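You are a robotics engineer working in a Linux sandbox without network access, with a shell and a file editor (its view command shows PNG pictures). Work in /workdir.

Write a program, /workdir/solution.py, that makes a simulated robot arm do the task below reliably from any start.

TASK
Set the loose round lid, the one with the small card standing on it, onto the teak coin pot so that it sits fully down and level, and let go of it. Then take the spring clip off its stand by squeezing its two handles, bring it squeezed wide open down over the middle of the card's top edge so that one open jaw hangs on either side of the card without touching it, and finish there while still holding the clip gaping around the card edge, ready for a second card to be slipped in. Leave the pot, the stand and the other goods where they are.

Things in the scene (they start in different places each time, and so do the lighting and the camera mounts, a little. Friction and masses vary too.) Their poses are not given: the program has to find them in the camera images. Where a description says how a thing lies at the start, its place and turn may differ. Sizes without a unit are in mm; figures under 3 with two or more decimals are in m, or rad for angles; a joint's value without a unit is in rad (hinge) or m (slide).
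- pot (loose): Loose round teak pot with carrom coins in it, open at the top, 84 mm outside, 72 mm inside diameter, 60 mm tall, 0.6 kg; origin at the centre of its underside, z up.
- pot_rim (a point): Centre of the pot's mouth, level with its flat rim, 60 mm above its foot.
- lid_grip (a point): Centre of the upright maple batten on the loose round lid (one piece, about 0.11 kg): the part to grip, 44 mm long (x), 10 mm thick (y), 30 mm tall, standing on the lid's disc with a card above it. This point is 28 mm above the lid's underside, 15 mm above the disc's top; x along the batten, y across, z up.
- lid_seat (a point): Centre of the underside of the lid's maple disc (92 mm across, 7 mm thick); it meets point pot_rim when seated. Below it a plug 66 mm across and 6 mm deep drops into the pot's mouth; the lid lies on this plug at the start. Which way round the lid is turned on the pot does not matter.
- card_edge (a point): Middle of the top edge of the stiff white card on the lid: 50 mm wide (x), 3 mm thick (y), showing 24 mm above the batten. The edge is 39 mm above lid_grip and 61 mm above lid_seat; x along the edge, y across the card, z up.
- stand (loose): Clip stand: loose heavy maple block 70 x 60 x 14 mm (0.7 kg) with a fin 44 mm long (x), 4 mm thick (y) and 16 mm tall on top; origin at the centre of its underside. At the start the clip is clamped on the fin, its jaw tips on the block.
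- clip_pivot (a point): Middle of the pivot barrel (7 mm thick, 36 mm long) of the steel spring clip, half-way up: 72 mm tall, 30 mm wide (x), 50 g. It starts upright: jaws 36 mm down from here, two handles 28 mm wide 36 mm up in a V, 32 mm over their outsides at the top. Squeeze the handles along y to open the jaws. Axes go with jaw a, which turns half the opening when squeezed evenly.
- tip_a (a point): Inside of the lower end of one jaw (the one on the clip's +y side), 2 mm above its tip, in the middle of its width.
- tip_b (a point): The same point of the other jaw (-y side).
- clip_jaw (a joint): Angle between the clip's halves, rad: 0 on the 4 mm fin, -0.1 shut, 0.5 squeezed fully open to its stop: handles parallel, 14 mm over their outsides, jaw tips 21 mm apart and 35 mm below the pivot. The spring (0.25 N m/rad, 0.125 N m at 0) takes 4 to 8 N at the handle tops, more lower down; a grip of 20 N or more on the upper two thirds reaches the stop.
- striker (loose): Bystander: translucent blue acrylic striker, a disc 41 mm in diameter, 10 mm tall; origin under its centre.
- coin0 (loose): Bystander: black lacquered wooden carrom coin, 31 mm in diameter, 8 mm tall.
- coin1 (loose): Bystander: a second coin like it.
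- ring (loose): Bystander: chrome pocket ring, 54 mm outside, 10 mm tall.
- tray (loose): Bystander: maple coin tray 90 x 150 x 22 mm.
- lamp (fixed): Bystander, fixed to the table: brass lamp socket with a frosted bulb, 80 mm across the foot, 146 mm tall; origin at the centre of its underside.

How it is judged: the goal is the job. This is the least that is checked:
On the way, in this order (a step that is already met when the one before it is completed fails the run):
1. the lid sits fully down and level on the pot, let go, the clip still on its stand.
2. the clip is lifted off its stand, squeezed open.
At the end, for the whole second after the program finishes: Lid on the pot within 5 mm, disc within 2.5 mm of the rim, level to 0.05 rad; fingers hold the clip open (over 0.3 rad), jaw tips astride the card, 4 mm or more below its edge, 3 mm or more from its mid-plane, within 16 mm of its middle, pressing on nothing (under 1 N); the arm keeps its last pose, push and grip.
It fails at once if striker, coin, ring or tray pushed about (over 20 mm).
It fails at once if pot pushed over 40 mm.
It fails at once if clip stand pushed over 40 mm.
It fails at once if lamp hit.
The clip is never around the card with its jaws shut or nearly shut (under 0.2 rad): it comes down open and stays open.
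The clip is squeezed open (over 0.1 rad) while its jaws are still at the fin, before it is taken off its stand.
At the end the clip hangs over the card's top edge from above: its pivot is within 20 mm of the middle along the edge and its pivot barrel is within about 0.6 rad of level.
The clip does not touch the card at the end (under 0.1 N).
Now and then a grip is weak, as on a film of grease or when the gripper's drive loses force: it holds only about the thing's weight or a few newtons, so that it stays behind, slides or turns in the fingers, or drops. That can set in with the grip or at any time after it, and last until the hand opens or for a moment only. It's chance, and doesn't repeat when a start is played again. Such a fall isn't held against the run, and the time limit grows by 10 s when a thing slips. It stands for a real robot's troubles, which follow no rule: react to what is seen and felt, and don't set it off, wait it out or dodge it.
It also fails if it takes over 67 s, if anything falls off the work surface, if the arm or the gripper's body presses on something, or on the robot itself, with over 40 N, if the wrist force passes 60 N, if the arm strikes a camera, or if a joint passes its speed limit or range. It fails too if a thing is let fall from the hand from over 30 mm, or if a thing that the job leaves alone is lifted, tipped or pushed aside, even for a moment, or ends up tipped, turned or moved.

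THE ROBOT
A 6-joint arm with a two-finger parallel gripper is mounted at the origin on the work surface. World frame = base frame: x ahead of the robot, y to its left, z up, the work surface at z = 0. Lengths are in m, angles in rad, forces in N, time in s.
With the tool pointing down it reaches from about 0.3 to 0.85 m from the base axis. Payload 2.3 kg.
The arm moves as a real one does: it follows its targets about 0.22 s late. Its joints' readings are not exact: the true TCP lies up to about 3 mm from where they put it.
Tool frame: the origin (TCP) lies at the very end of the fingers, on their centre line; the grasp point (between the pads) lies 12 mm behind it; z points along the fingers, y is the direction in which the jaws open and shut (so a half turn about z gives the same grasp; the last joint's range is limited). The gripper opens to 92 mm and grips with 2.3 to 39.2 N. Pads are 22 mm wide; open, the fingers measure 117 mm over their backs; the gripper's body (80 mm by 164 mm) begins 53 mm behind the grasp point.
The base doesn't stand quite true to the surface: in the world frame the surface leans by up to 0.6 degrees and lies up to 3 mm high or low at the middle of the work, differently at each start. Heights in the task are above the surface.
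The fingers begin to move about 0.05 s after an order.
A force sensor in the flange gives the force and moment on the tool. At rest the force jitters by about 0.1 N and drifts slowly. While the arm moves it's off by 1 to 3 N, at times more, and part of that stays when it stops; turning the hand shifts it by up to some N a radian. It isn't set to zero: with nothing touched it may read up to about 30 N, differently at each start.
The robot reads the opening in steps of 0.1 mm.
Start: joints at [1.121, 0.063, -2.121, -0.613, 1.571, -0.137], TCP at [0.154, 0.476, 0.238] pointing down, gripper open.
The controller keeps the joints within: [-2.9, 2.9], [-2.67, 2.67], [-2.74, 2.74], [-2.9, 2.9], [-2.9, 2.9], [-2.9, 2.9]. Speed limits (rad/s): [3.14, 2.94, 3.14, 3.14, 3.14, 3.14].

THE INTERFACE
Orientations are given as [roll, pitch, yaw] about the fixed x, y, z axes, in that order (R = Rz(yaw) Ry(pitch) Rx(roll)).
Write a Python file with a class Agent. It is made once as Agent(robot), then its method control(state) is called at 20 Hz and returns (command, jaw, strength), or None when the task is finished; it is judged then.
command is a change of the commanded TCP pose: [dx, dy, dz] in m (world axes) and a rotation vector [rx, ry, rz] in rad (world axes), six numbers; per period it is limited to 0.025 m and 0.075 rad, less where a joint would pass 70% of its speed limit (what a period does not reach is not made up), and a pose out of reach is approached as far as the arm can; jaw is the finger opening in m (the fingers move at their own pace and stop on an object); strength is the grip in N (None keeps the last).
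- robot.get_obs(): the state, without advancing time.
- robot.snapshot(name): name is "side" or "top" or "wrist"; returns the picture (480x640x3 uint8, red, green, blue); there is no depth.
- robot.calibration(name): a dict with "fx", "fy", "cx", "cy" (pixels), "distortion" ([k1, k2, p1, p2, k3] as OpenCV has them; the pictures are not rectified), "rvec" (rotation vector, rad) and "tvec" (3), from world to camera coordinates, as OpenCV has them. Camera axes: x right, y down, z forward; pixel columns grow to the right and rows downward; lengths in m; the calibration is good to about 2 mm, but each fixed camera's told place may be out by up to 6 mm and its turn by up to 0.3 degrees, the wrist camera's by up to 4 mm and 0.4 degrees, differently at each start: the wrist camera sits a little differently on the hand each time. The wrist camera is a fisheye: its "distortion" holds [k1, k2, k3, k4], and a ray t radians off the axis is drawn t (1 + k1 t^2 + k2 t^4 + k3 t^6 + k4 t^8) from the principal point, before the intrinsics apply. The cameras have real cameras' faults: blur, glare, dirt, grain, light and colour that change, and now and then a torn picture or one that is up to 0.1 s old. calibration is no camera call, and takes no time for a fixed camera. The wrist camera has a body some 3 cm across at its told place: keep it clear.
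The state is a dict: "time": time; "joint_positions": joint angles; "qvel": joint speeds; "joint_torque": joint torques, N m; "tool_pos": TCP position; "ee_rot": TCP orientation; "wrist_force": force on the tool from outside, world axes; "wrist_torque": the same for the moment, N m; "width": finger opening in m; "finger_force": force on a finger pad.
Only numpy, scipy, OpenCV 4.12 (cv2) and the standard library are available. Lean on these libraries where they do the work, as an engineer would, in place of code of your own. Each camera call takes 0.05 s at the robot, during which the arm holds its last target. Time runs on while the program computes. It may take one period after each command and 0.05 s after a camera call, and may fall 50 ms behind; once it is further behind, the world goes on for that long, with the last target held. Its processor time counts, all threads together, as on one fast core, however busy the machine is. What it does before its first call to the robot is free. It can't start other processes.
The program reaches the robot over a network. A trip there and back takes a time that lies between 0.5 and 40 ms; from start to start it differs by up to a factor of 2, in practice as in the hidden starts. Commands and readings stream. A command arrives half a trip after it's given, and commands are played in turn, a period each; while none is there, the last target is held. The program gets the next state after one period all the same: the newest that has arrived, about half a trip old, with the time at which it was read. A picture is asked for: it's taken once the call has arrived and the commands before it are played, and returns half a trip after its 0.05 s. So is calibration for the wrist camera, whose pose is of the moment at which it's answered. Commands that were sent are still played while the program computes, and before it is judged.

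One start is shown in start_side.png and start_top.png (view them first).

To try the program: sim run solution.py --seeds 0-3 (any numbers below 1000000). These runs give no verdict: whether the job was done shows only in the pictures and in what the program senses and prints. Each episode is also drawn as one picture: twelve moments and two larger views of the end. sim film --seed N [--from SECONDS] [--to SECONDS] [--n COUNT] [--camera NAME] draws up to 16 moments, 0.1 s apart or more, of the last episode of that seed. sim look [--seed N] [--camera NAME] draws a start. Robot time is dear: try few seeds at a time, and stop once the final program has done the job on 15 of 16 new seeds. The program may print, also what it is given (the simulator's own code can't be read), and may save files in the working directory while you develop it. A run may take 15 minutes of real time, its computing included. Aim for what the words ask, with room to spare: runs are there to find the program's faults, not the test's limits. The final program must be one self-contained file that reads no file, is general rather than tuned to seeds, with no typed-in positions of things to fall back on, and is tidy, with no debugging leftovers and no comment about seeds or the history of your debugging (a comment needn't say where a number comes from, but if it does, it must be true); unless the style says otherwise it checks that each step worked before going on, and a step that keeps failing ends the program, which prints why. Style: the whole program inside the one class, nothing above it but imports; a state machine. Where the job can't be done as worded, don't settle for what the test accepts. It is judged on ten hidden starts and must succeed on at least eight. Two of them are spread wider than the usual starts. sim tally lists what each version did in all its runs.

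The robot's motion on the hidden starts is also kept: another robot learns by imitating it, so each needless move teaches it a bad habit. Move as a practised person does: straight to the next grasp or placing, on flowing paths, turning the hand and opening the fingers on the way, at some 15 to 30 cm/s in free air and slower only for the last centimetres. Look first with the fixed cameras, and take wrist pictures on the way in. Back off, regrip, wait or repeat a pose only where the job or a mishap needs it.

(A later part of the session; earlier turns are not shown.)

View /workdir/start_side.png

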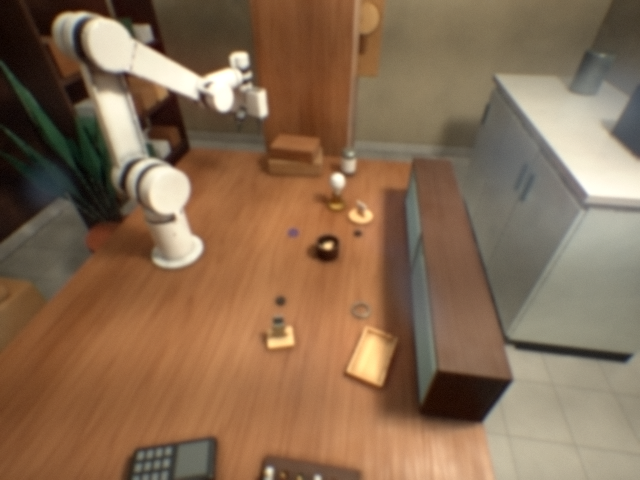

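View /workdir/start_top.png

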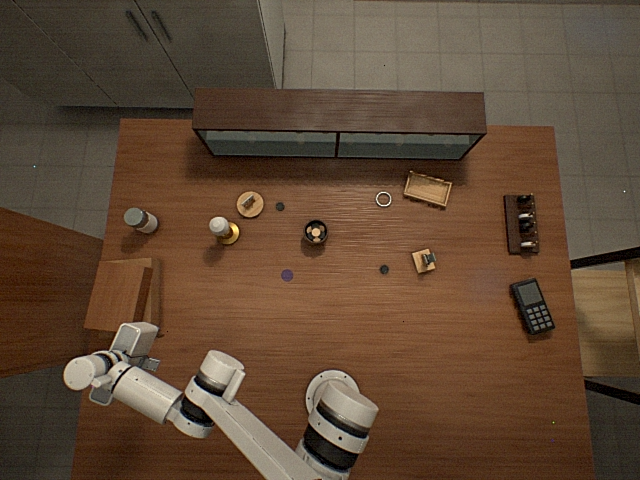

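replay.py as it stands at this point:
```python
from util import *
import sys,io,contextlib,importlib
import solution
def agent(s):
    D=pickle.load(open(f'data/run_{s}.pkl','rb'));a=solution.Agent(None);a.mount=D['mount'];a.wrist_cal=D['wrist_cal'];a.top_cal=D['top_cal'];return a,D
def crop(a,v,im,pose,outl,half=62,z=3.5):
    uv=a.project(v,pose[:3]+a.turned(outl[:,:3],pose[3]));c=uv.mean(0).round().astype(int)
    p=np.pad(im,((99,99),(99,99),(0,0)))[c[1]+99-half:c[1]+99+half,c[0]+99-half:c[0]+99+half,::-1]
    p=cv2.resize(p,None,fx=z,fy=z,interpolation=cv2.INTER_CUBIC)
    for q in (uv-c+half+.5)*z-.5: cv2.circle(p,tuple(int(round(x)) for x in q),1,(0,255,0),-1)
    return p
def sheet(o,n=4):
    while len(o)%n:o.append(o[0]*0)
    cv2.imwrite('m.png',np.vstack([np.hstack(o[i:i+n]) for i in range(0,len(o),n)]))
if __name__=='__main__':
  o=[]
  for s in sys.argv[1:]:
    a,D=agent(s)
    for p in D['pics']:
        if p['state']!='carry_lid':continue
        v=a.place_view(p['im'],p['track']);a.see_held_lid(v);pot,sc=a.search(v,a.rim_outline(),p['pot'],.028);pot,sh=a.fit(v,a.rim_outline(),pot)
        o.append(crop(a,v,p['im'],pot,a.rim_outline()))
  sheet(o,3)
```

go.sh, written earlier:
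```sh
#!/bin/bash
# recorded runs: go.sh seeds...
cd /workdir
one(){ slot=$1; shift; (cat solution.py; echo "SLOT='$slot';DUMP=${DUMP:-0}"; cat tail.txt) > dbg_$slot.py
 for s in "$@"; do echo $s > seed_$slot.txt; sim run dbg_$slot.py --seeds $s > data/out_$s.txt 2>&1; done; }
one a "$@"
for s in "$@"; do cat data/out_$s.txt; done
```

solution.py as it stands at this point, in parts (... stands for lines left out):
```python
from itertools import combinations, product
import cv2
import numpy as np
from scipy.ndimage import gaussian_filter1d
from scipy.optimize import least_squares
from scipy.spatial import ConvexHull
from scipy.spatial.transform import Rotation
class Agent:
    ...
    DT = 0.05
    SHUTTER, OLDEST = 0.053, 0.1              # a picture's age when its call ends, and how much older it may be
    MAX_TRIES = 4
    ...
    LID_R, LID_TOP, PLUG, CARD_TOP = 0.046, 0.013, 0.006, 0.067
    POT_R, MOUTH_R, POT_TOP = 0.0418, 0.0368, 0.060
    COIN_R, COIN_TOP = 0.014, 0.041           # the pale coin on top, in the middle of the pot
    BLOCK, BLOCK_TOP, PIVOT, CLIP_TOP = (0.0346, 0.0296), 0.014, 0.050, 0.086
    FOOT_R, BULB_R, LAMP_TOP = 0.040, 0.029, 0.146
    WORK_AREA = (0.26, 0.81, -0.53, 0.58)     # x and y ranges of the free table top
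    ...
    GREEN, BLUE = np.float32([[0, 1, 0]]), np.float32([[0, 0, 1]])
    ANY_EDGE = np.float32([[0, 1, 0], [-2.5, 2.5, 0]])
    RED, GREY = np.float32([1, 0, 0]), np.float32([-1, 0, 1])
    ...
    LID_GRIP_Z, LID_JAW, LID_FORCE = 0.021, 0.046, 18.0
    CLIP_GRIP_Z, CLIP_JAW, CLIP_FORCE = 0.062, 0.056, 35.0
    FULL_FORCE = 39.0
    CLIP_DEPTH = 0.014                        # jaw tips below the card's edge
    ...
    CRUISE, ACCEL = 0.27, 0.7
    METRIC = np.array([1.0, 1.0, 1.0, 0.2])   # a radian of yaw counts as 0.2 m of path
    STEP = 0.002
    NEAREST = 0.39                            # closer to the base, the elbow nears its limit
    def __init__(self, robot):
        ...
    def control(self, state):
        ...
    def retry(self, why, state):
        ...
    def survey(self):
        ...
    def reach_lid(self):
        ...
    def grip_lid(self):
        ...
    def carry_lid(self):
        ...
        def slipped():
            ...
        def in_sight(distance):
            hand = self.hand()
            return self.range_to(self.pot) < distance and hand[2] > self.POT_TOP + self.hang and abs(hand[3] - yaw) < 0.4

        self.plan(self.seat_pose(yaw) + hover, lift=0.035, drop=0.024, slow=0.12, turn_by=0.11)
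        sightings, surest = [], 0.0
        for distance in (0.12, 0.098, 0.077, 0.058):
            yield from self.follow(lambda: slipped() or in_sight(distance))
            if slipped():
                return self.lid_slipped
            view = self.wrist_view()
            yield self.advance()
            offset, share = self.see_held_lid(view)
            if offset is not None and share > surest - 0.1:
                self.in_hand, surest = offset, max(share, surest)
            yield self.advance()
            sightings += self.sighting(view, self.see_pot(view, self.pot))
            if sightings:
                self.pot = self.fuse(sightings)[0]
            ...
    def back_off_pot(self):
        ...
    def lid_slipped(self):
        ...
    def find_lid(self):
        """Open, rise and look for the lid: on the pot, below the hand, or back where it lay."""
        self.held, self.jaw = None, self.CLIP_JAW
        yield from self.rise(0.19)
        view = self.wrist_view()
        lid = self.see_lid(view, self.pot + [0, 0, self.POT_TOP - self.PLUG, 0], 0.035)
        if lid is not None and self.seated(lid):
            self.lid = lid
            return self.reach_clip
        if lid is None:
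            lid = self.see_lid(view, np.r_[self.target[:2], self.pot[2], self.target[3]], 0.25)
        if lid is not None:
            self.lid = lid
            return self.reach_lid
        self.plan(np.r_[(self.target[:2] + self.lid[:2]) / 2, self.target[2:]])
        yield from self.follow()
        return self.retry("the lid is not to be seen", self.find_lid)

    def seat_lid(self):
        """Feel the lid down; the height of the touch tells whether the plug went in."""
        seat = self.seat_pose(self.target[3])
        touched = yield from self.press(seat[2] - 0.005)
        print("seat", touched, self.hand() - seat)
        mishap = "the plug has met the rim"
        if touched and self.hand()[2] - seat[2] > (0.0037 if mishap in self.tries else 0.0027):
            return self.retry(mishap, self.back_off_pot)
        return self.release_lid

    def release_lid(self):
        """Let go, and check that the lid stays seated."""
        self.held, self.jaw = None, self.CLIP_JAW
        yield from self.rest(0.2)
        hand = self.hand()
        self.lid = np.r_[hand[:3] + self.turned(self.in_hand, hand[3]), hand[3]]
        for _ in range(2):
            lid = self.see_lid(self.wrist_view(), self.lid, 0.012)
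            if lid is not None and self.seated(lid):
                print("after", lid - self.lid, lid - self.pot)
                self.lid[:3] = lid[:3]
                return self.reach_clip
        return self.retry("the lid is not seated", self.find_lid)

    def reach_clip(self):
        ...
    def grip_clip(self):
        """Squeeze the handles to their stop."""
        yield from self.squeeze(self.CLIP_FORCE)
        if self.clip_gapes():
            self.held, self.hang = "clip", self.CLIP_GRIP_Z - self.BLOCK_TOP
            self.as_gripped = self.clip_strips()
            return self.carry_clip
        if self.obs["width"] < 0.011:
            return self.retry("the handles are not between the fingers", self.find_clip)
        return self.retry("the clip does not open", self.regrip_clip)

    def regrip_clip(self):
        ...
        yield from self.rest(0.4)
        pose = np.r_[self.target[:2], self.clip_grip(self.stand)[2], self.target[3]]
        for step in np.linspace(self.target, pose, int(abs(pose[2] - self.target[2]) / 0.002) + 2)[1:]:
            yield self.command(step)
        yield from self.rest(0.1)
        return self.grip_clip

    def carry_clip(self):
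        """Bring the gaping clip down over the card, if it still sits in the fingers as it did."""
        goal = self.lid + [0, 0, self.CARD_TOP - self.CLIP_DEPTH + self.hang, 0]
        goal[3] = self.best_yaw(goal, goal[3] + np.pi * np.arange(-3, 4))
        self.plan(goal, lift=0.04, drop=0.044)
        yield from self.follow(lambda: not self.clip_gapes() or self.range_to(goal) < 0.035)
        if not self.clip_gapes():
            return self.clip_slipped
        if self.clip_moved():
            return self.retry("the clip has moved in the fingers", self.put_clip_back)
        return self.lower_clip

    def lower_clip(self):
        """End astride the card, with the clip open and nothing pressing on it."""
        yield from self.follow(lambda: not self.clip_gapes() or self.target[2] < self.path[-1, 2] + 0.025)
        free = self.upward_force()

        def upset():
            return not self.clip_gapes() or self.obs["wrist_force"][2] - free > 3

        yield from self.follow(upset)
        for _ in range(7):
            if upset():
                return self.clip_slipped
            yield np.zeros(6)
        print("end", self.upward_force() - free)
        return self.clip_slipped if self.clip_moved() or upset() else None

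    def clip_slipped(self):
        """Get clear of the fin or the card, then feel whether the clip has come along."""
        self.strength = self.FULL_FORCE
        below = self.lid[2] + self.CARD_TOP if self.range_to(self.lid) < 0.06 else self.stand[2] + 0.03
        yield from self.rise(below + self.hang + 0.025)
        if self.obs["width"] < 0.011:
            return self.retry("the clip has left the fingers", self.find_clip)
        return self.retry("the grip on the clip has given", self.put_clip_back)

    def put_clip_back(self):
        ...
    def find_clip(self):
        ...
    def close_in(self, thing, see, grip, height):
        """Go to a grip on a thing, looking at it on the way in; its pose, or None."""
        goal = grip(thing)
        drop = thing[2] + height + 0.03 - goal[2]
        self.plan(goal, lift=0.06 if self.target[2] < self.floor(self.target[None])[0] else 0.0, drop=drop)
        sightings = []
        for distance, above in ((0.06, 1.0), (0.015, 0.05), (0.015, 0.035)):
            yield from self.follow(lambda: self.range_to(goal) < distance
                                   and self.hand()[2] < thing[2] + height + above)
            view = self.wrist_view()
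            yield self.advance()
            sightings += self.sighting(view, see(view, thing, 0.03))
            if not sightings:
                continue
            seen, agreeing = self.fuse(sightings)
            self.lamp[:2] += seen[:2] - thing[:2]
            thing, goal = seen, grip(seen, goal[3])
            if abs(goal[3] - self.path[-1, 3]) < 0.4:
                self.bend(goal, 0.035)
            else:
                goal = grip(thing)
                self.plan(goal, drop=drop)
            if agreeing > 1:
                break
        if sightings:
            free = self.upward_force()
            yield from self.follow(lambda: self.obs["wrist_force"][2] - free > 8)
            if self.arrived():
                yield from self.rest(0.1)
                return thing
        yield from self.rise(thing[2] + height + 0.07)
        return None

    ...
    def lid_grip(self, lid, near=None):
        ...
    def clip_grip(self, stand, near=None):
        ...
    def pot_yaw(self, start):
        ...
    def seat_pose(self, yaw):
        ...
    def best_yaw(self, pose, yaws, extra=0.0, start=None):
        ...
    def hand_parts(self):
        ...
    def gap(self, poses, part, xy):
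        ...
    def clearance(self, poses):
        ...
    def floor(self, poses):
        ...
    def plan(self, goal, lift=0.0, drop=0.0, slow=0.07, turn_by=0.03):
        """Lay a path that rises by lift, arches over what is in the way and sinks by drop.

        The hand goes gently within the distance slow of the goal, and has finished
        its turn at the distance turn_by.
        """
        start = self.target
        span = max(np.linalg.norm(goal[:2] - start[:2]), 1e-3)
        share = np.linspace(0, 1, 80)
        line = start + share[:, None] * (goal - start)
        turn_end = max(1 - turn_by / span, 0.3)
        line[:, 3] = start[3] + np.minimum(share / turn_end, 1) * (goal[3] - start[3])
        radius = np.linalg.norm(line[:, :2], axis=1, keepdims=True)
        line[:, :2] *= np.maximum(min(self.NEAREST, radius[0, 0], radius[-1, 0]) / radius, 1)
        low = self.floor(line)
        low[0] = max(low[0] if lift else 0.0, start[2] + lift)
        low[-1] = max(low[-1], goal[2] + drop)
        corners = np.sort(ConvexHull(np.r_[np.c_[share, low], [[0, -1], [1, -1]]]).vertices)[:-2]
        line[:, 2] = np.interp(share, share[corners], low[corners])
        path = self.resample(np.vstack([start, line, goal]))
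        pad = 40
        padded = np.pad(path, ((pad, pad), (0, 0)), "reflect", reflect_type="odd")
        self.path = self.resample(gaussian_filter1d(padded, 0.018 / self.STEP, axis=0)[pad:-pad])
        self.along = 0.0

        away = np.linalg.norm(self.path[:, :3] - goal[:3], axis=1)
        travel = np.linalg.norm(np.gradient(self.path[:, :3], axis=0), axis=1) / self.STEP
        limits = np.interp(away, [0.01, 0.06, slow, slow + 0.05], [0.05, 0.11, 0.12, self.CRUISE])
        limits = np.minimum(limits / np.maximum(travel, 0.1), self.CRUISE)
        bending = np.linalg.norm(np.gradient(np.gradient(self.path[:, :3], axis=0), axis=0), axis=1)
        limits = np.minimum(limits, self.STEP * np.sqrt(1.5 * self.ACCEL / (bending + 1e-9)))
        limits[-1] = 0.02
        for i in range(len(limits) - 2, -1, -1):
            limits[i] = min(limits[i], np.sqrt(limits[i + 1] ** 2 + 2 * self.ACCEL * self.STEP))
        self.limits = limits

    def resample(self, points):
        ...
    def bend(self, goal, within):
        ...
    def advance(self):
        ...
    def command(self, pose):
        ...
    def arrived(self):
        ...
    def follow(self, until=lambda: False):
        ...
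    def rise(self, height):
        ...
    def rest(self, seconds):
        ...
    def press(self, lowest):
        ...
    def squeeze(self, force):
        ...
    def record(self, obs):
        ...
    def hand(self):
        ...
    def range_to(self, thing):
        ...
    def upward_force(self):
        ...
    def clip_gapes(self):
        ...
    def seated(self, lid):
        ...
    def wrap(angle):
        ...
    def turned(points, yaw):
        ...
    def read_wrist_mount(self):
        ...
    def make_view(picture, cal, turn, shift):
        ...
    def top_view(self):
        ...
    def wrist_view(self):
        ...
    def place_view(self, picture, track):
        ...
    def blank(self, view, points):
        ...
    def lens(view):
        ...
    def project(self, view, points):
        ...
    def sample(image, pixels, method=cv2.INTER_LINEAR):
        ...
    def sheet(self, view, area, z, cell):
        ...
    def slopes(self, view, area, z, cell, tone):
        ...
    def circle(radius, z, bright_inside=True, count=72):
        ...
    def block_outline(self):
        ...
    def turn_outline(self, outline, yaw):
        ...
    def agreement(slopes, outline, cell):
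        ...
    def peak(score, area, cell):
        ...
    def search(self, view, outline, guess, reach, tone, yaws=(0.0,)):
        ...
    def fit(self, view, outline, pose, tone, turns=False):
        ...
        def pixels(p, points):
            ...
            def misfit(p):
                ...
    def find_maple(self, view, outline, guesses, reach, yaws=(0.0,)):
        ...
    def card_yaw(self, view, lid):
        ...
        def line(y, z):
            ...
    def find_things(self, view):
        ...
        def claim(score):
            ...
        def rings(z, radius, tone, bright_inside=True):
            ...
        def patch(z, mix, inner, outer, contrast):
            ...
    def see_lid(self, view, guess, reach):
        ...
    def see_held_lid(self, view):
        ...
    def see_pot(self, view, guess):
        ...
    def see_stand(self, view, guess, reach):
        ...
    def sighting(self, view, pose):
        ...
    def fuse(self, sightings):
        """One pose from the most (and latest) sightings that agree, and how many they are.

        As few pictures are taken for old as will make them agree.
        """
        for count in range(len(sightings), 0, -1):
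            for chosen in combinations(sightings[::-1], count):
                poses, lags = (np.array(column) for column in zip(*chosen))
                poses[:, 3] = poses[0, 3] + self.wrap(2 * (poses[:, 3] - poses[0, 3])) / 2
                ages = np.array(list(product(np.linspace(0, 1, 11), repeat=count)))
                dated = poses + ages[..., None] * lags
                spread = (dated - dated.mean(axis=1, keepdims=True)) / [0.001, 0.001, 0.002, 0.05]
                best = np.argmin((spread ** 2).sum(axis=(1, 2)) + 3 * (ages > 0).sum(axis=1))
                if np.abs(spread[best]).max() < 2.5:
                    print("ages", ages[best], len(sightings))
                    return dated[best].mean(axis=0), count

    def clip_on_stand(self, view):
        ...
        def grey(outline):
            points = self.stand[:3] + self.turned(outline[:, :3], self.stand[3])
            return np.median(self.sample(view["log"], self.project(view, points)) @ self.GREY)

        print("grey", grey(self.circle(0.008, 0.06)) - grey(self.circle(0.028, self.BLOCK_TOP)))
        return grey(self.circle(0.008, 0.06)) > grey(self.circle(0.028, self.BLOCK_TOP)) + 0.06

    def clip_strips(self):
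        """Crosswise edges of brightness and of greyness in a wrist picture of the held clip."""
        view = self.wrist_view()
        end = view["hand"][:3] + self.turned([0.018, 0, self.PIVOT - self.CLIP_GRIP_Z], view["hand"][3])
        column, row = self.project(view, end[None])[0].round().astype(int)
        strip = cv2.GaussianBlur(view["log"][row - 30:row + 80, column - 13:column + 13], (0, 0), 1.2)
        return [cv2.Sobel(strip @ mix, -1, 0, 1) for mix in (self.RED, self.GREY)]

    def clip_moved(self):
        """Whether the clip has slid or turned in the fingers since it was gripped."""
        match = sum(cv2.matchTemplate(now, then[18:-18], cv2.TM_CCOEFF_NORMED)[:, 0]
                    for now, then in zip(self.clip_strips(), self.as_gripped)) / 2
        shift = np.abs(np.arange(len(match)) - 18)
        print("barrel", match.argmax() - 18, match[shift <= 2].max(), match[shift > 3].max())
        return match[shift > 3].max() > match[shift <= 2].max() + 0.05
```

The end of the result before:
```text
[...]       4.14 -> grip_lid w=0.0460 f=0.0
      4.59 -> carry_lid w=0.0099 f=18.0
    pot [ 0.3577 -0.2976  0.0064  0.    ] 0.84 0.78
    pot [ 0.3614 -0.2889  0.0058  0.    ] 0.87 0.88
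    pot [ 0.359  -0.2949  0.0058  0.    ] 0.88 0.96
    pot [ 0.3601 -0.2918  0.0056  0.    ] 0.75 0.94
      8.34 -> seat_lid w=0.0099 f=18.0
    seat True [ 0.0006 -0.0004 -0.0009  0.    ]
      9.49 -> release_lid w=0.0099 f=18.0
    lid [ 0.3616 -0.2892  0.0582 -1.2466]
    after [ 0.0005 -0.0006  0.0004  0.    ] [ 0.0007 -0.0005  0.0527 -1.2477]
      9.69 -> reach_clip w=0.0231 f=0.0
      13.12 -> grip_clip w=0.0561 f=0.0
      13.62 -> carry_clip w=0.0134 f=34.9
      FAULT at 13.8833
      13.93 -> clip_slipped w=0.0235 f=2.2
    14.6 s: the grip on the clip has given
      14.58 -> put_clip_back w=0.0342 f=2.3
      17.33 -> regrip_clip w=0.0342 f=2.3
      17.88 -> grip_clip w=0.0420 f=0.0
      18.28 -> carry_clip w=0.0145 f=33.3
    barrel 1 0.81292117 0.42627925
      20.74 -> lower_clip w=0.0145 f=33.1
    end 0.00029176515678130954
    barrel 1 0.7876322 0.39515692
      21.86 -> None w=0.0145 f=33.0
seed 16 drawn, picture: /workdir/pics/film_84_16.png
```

```bash
cd /workdir; cat > ends.py <<'E'
from replay import *
o=[]
for s in sys.argv[1:]:
    a,D=agent(s)
    G=[p for p in D['pics'] if p['state']=='grip_clip'];Rl=[p for p in D['pics'] if p['state']=='release_lid']
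    for p in Rl[-1:]+G[-1:]+D['pics'][-1:]:
        im=p['im'];im=np.clip(im*(140/im[190:330,270:400].mean()),0,255).astype(np.uint8)
        c=cv2.resize(im[195:335,265:405,::-1],(300,300),interpolation=cv2.INTER_CUBIC);cv2.putText(c,f"{s} {p['state']}",(3,14),0,.5,(255,0,0));o.append(c)
sheet(o,6)
E
python3 ends.py 11 14 15 16 13 1; sim film --seed 16 --from 13.5 --to 19 --n 12 --camera wrist
```

View /workdir/m.png

```text
picture: /workdir/pics/part_0_16.png
```

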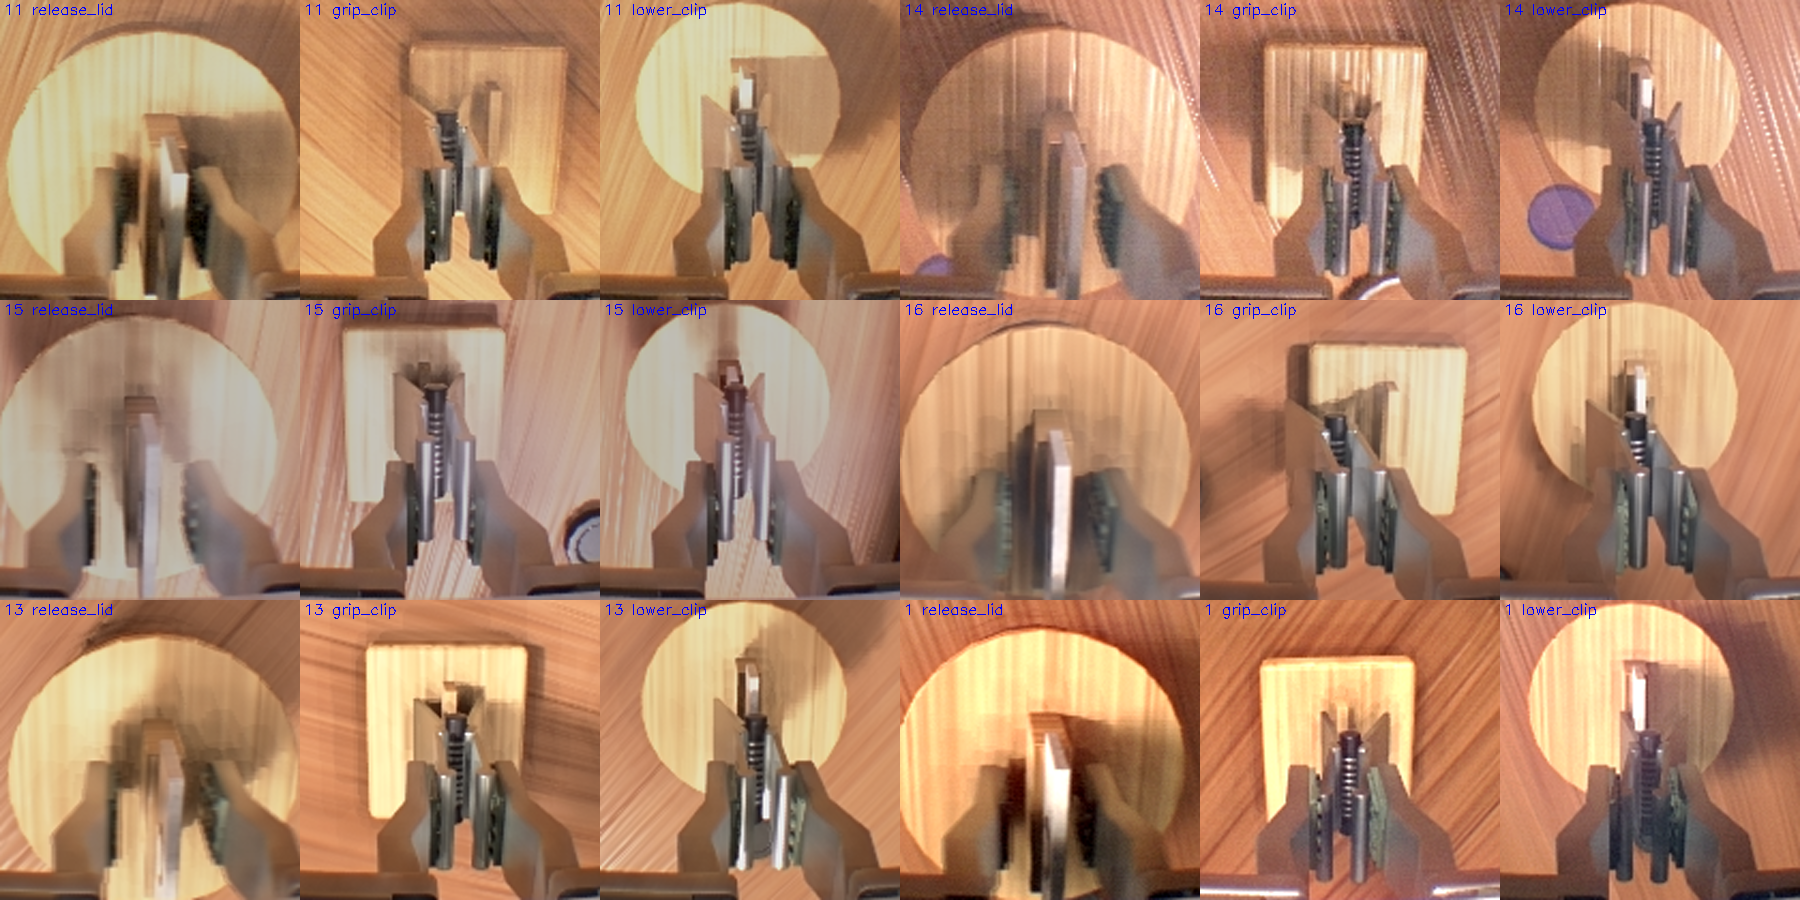

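```bash
cd /workdir; cat > bar2.py <<'E'
from replay import *
def barrel(a,view):
    hand=view['hand'];cell=.0005
    v=dict(view)
    # hand-level axes
    v['shift']=view['shift']+view['turn'].apply(hand[:3]);v['turn']=view['turn']*R.from_euler('z',hand[3])
    area=(-0.005,0.042,-0.018,0.018)
    red=a.sheet(v,area,-.0105,cell)[0]@a.RED
    def box(l,w,dx,dy): return np.roll(cv2.blur(red,(l,w)),(-dy,-dx),(0,1))
    inside=box(11,11,0,0)
    sc=(box(9,5,1,10)+box(9,5,1,-10))/2+.7*box(5,11,10,0)-1.7*inside
    sc2=np.minimum(np.minimum(box(9,5,1,10),box(9,5,1,-10)),box(5,11,10,0))-inside
    out=[]
    for S in (sc,sc+2*sc2):
        xy,b=a.peak(S[18:-18,22:-22],np.array(area)+[22*cell,0,18*cell,0],cell);out.append((xy,b))
    return out,red
o=[]
for s in sys.argv[1:]:
    a,D=agent(s)
    for p in [p for p in D['pics'] if p['state'] in('carry_clip','lower_clip')][-2:]:
        v=a.place_view(p['im'],p['track']);r,red=barrel(a,v);print(s,'w %.1f'%(p['track'][-1]['width']*1e3),*['%s %.2f'%(x*1e3,b) for x,b in r])
        im=cv2.cvtColor(cv2.resize(cv2.normalize(red,None,0,255,cv2.NORM_MINMAX).astype(np.uint8),None,fx=2.3,fy=2.3),cv2.COLOR_GRAY2BGR)
        for (x,b),c in zip(r,((0,0,255),(0,255,0))):cv2.circle(im,(int((x[0]+.005)/.0005*2.3),int((x[1]+.018)/.0005*2.3)),2,c,-1)
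        cv2.putText(im,s,(2,12),0,.5,(255,0,0));o.append(im)
sheet(o,8)
E
python3 bar2.py 1 2 3 4 5 6 7 8 9 10 11 12 13 14 15 16 21
```

View /workdir/m.png

```text
1 w 13.8 [ 6. -2.] 0.70 [11.5 -3.5] 1.16
1 w 13.8 [11.  -2.5] 0.64 [ 9.5 -3. ] 1.23
2 w 13.5 [17.  0.] 0.50 [16.5 -0.5] 0.84
2 w 13.5 [22.  2.] 0.29 [15.5  0. ] 0.59
3 w 13.5 [15.  -0.5] 1.61 [14.  -0.5] 3.19
3 w 13.5 [15.  -0.5] 1.92 [14.  -0.5] 3.90
4 w 13.5 [18.5  0.5] 1.63 [18.5  0. ] 3.18
4 w 13.5 [18.   0.5] 1.52 [18.   0.5] 3.12
5 w 13.5 [20.   0.5] 2.18 [19.5  0.5] 4.13
5 w 13.5 [19.   0.5] 2.14 [19.   0.5] 4.46
6 w 13.4 [20.5  0. ] 1.40 [20.5  0. ] 2.86
6 w 13.4 [20.  -0.5] 1.31 [20.  0.] 2.83
7 w 13.5 [17.5  0. ] 1.51 [16.  0.] 2.92
7 w 13.5 [17.5  0. ] 1.21 [17.  0.] 2.50
8 w 13.5 [14.  -0.5] 1.13 [13.5  0. ] 2.03
8 w 13.5 [13.5 -0.5] 1.11 [13.5  0. ] 2.34
9 w 13.5 [19.  -0.5] 1.26 [18.5 -0.5] 2.36
9 w 13.5 [18.5 -0.5] 0.35 [19.  -0.5] 0.72
10 w 13.5 [13.5  0.5] 1.68 [13.   0.5] 3.40
10 w 13.5 [13.   0.5] 1.68 [13.  0.] 3.53
11 w 13.9 [18.5  1.5] 0.94 [17.   0.5] 1.82
11 w 13.9 [17.5  1.5] 0.93 [18.   1.5] 1.95
12 w 13.4 [15.  0.] 1.87 [14.5  0. ] 3.86
12 w 13.4 [15.  0.] 1.82 [14.  0.] 3.70
13 w 13.4 [17.   0.5] 1.62 [17.  0.] 3.17
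13 w 13.4 [16.   0.5] 1.43 [16.5  0.5] 2.97
14 w 13.5 [15.5  0. ] 1.14 [15.5 -0.5] 2.11
14 w 13.5 [15.  0.] 1.09 [14.5  0. ] 2.18
15 w 13.4 [26.  1.] 1.09 [26.  1.] 2.13
15 w 13.4 [25.5  1. ] 0.88 [26.5  1. ] 1.77
16 w 14.5 [17.  4.] 1.43 [16.  4.] 2.76
16 w 14.5 [15.5  3.5] 1.45 [15.5  3.5] 2.97
21 w 13.5 [18.5 -0.5] 1.86 [18.  -0.5] 3.56
21 w 13.5 [17.5 -0.5] 1.60 [17.5 -0.5] 3.25
```

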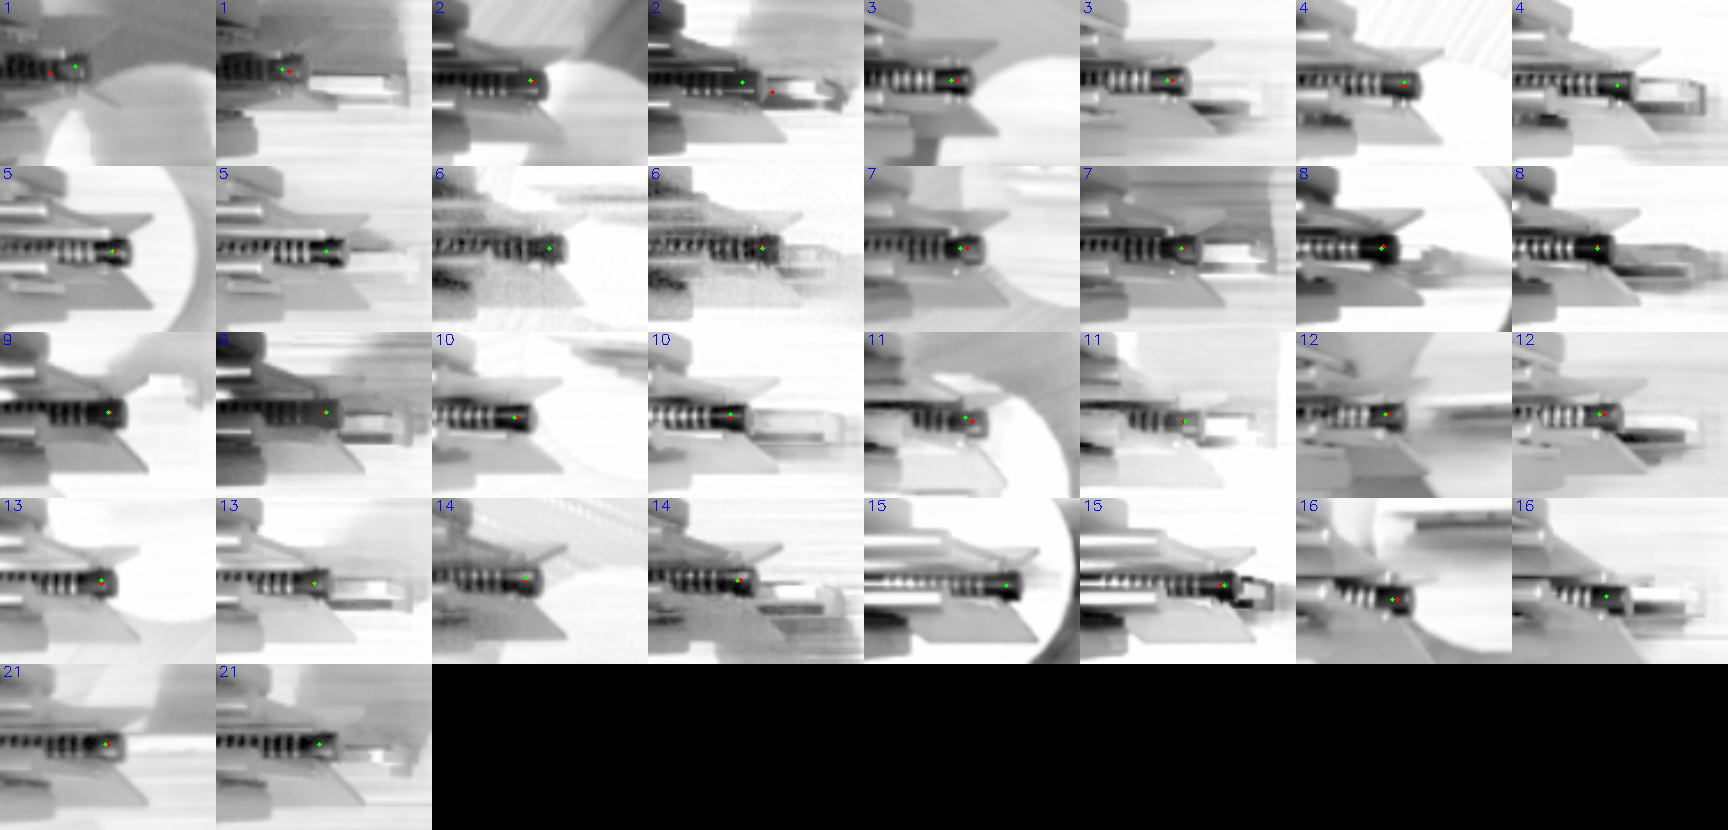

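```bash
cd /workdir; python3 - <<'E'
s=open('solution.py').read()
def rep(a,b):
    global s
    assert s.count(a)==1,(s.count(a),a)
    s=s.replace(a,b)
def between(a,b,new):
    global s
    i=s.index(a);j=s.index(b,i) if b else len(s);s=s[:i]+new+s[j:]
rep('''        if self.clip_moved():
            return self.retry("the clip has moved in the fingers", self.put_clip_back)
''','''        view = self.wrist_view()
        if self.clip_moved(view):
            return self.retry("the clip has moved in the fingers", self.put_clip_back)
        self.bend(goal - np.r_[self.turned(self.jaws_offset(view), goal[3]), 0], 0.025)
''')
rep("self.range_to(goal) < 0.035)","self.range_to(goal) < 0.045)")
rep("self.clip_moved() or upset()","self.clip_moved(self.wrist_view()) or upset()")
rep("self.as_gripped = self.clip_strips()","self.as_gripped = self.clip_strips(self.wrist_view())")
rep("def clip_strips(self):","def clip_strips(self, view):")
rep('''held clip."""
        view = self.wrist_view()
''','''held clip."""
''')
rep("def clip_moved(self):","def clip_moved(self, view):")
rep("zip(self.clip_strips(),","zip(self.clip_strips(view),")
rep('''        return self.retry("the grip on the clip has given", self.put_clip_back)
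''','''        if self.clip_gapes() and not self.clip_moved(self.wrist_view()):
            return self.retry("the clip was disturbed", self.carry_clip)
        return self.retry("the grip on the clip has given", self.put_clip_back)
''')
s+='''
    def jaws_offset(self, view):
        """How far the held clip's jaws hang off the hand's axis, from the dark cap of its barrel.

        The clip can roll about its handle tops, so the jaws are further aside than the barrel.
        """
        hand = view["hand"]
        local = dict(view, turn=view["turn"] * Rotation.from_euler("z", hand[3]),
                     shift=view["shift"] + view["turn"].apply(hand[:3]))
        area, cell, cap_x = np.array([-0.005, 0.042, -0.018, 0.018]), 0.0005, 0.016
        red = self.sheet(local, area, self.PIVOT + 0.0015 - self.CLIP_GRIP_Z, cell)[0] @ self.RED

        def box(length, width, x, y):
            return np.roll(cv2.blur(red, (length, width)), (-y, -x), (0, 1))

        around = np.array([box(9, 5, 1, 10), box(9, 5, 1, -10), box(5, 11, 10, 0)]) - box(11, 11, 0, 0)
        darker = around.mean(axis=0) + around.min(axis=0)
        (x, y), contrast = self.peak(darker[20:-20, 20:-20], area + 20 * cell, cell)
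        print("jaws", round(x - cap_x, 4), round(y, 4), round(contrast, 2))
        return np.array([x - cap_x, 1.75 * y, 0]) if contrast > 0.2 else np.zeros(3)
'''
rep("((0.06, 1.0), (0.015, 0.05), (0.015, 0.035))","((0.06, 1.0), (0.018, 0.05), (0.018, 0.02))")
rep('''            if agreeing > 1:
                break
''','')
rep("seen, agreeing = self.fuse(sightings)","seen = self.fuse(sightings)")
rep("self.fuse(sightings)[0]","self.fuse(sightings)")
rep("return dated[best].mean(axis=0), count","return dated[best].mean(axis=0)")
rep("that agree, and how many they are.","that agree.")
rep("self.bend(goal, 0.035)","self.bend(goal, 0.025)")
rep("lift=0.06 if self.target[2] < self.floor(self.target[None])[0] else 0.0, drop=drop","lift=0.06, drop=drop")
rep("        low[0] = max(low[0] if lift else 0.0, start[2] + lift)\n","        low[0] = max(low[0], start[2] + lift) if start[2] < low[0] else start[2]\n")
rep("Lay a path that rises by lift, arches over","Lay a path that rises by lift if it starts low, arches over")
rep("self.press(seat[2] - 0.005)","self.press(seat[2] - 0.012)")
rep('''        hand = self.hand()
        self.lid = np.r_[hand[:3] + self.turned(self.in_hand, hand[3]), hand[3]]
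''','''        self.lid = np.r_[self.pot[:2], self.pot[2] + self.POT_TOP - self.PLUG, self.target[3]]
''')
rep("self.lid, 0.012)","self.lid, 0.008)")
open('solution.py','w').write(s)
E
F='grep -v maple\|held\|^1.run\|printed\|top.\[\|pot.\[\|->' 
FAULT="('carry_clip',0.25,'weak',99)" ./go.sh 16 | $F; ./go.sh 1 15 23 32 42 55 | $F; python3 ends.py 16 1 15 23 32 42 55
```

View /workdir/m.png

```text
seed 16: ran (23.33 s, 0.08 s of it while the program computed)
  peaks (forces smoothed over 0.04 s; joint_speed as a share of its limit): {'wrist_N': 15.92, 'joint_speed': 0.23}
    lid [0.5391 0.2095 0.0032 2.135 ]
    ages [0.] 1
    lid [0.5429 0.2076 0.     2.135 ]
    ages [0.4 0. ] 2
    lid [0.5393 0.2098 0.002  2.135 ]
    ages [0.  0.4 0. ] 3
    ages [0.] 1
    ages [0. 0.] 2
    ages [0.7 0.  0. ] 3
    ages [0.  0.7 0.  0. ] 4
    seat True [ 0.0005 -0.0003 -0.0011  0.    ]
    lid [ 0.3612 -0.2899  0.0583 -1.2434]
    after [ 0.0006 -0.0005 -0.0013  0.    ] [ 0.0006 -0.0005  0.0527 -1.2434]
    ages [0.] 1
    ages [0. 0.] 2
    ages [0. 0. 0.] 3
      FAULT at 13.9917
    14.7 s: the grip on the clip has given
    barrel 1 0.7868519 0.44012585
    jaws 0.0005 0.004 1.33
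    end 0.18000563809144943
    barrel 1 0.772982 0.42368826
seed 16 drawn, picture: /workdir/pics/film_85_16.png
seed 1: ran (17.43 s, 0.12 s of it while the program computed)
  peaks (forces smoothed over 0.04 s; joint_speed as a share of its limit): {'wrist_N': 14.34, 'joint_speed': 0.38}
    lid [ 0.5173 -0.226  -0.0012  1.19  ]
    ages [0.] 1
    lid [ 0.5179 -0.2274 -0.0021  1.225 ]
    ages [0. 0.] 2
    lid [ 0.5178 -0.2272 -0.0019  1.26  ]
    ages [0. 0. 0.] 3
    ages [0.] 1
    ages [0.4 0. ] 2
    ages [0.  0.4 0. ] 3
    ages [0.  0.  0.4 0. ] 4
    seat True [ 0.0008  0.0004 -0.0012  0.    ]
    lid [0.4039 0.1737 0.0529 1.225 ]
    after [ 0.0011  0.0004 -0.0016  0.    ] [0.0011 0.0004 0.0524 1.2251]
    ages [0.] 1
    ages [0. 0.] 2
    ages [0.5 0.  0. ] 3
    barrel -1 0.6606399 0.37587473
    jaws -0.0095 -0.002 0.85
    end -0.13012538827162867
    barrel 0 0.41103086 0.22143173
seed 1 drawn, picture: /workdir/pics/film_86_1.png
seed 15: ran (16.07 s, 0.09 s of it while the program computed)
  peaks (forces smoothed over 0.04 s; joint_speed as a share of its limit): {'wrist_N': 9.53, 'joint_speed': 0.3}
    lid [ 0.5523 -0.1859 -0.0011  2.03  ]
    ages [0.] 1
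    lid [ 0.5555 -0.1911 -0.0073  1.995 ]
    ages [0.7 0. ] 2
    lid [ 0.5538 -0.1892 -0.0084  2.03  ]
    ages [0.6 0.7 0. ] 3
    ages [0.] 1
    ages [0. 0.] 2
    ages [0.8 0.  0. ] 3
    ages [0.3 0.8 0.  0. ] 4
    seat True [ 0.0013  0.0001  0.0008 -0.    ]
    lid [0.667  0.0122 0.051  1.6969]
    after [ 0.0014 -0.     -0.0001  0.    ] [ 0.0014 -0.      0.0539  1.6965]
    ages [0.] 1
    ages [0. 0.] 2
    ages [1.  0.6 0.3] 3
    barrel 0 0.79946744 0.15074143
    jaws 0.009 0.0005 1.3
    end -0.17957394487120837
    barrel 0 0.87835276 0.09524576
seed 15 drawn, picture: /workdir/pics/film_87_15.png
seed 23: ran (17.57 s, 0.1 s of it while the program computed)
  peaks (forces smoothed over 0.04 s; joint_speed as a share of its limit): {'wrist_N': 10.92, 'joint_speed': 0.23}
    lid [0.4759 0.2436 0.0065 2.065 ]
    ages [0.] 1
    lid [0.4749 0.2449 0.0054 2.065 ]
    ages [0. 0.] 2
    lid [0.4749 0.2452 0.0037 2.065 ]
    ages [0. 0. 0.] 3
    ages [0.] 1
    ages [0.6 0. ] 2
    ages [0.  0.6 0. ] 3
    seat True [ 0.0011  0.0002 -0.0044 -0.0001]
    lid [ 0.6998 -0.0301  0.0593 -0.7566]
    after [ 0.0009  0.0001 -0.0005  0.    ] [ 0.0009  0.0001  0.0535 -0.7564]
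    ages [0.] 1
    ages [0.  0.4] 2
    ages [0.  0.  0.4] 3
    barrel 1 0.6962583 0.32706523
    jaws -0.0005 0.0 1.1
    end -0.5453309473024464
    barrel 1 0.6456836 0.35546505
seed 23 drawn, picture: /workdir/pics/film_88_23.png
seed 32: ran (18.28 s, 0.11 s of it while the program computed)
  peaks (forces smoothed over 0.04 s; joint_speed as a share of its limit): {'wrist_N': 10.33, 'joint_speed': 0.38}
    lid [ 0.5053 -0.1557  0.0016  0.315 ]
    ages [0.] 1
    lid [ 0.5043 -0.1548 -0.0039  0.35  ]
    ages [0. 0.] 2
    lid [ 0.5018 -0.1481  0.0017  0.385 ]
    ages [0.  0.7 0.4] 3
    ages [0.] 1
    ages [0.  0.4] 2
    ages [0.  0.  0.4] 3
    ages [0.4 0.  0.  0.4] 4
    seat True [ 0.0011 -0.     -0.0008  0.    ]
    lid [ 0.5928 -0.0434  0.0553  0.3595]
    after [ 0.0007 -0.0001 -0.0012  0.    ] [ 0.0007 -0.0001  0.0528  0.3595]
    ages [0.] 1
    ages [0.8 0. ] 2
    ages [0.  0.8 0. ] 3
    barrel -2 0.42160642 0.28926122
    jaws -0.0015 -0.0005 1.5
    end -0.07773859377527259
    barrel 0 0.5558889 0.18859272
seed 32 drawn, picture: /workdir/pics/film_89_32.png
seed 42: ran (17.07 s, 0.1 s of it while the program computed)
  peaks (forces smoothed over 0.04 s; joint_speed as a share of its limit): {'wrist_N': 11.77, 'joint_speed': 0.26}
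    lid [0.4787 0.346  0.0038 2.205 ]
    ages [0.] 1
    lid [0.4774 0.3467 0.0035 2.205 ]
    ages [0. 0.] 2
    lid [0.4776 0.3468 0.0034 2.205 ]
    ages [0. 0. 0.] 3
    ages [0.] 1
    ages [0. 0.] 2
    ages [0. 0. 0.] 3
    ages [0. 0. 0. 0.] 4
    seat True [ 0.001   0.     -0.0014  0.    ]
    lid [ 0.5796 -0.0348  0.0538 -0.9366]
    after [ 0.001   0.0001 -0.0018  0.    ] [ 0.001   0.0001  0.0522 -0.9366]
    ages [0.] 1
    ages [0.3 0. ] 2
    ages [0.6 0.3 0. ] 3
    barrel 0 0.4543032 0.235612
    jaws 0.0025 0.0 1.12
    end 0.11522748322777687
    barrel 0 0.52585393 0.27471995
seed 42 drawn, picture: /workdir/pics/film_90_42.png
seed 55: ran (20.59 s, 0.12 s of it while the program computed)
  peaks (forces smoothed over 0.04 s; joint_speed as a share of its limit): {'wrist_N': 13.99, 'joint_speed': 0.19}
    lid [ 0.6383 -0.017   0.0019  1.75  ]
    ages [0.] 1
    lid [ 0.6372 -0.0155  0.0021  1.715 ]
    ages [0. 0.] 2
    lid [ 0.6372 -0.0154  0.0014  1.715 ]
    ages [0. 0. 0.] 3
    ages [0.] 1
    ages [0. 0.] 2
    ages [0. 0. 0.] 3
    ages [0. 0. 0. 0.] 4
    seat True [ 0.0008 -0.0005 -0.0014  0.    ]
    lid [ 0.4331 -0.2999  0.0561 -1.4949]
    after [ 0.001  -0.0007 -0.0012  0.    ] [ 0.001  -0.0007  0.0528 -1.4949]
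    ages [0.] 1
    ages [0. 0.] 2
    ages [0. 0. 0.] 3
    barrel 0 0.5614836 0.1225021
    jaws -0.001 0.0005 1.8
    end -0.3679650433844186
    barrel 0 0.62457025 0.14639136
seed 55 drawn, picture: /workdir/pics/film_91_55.png
```

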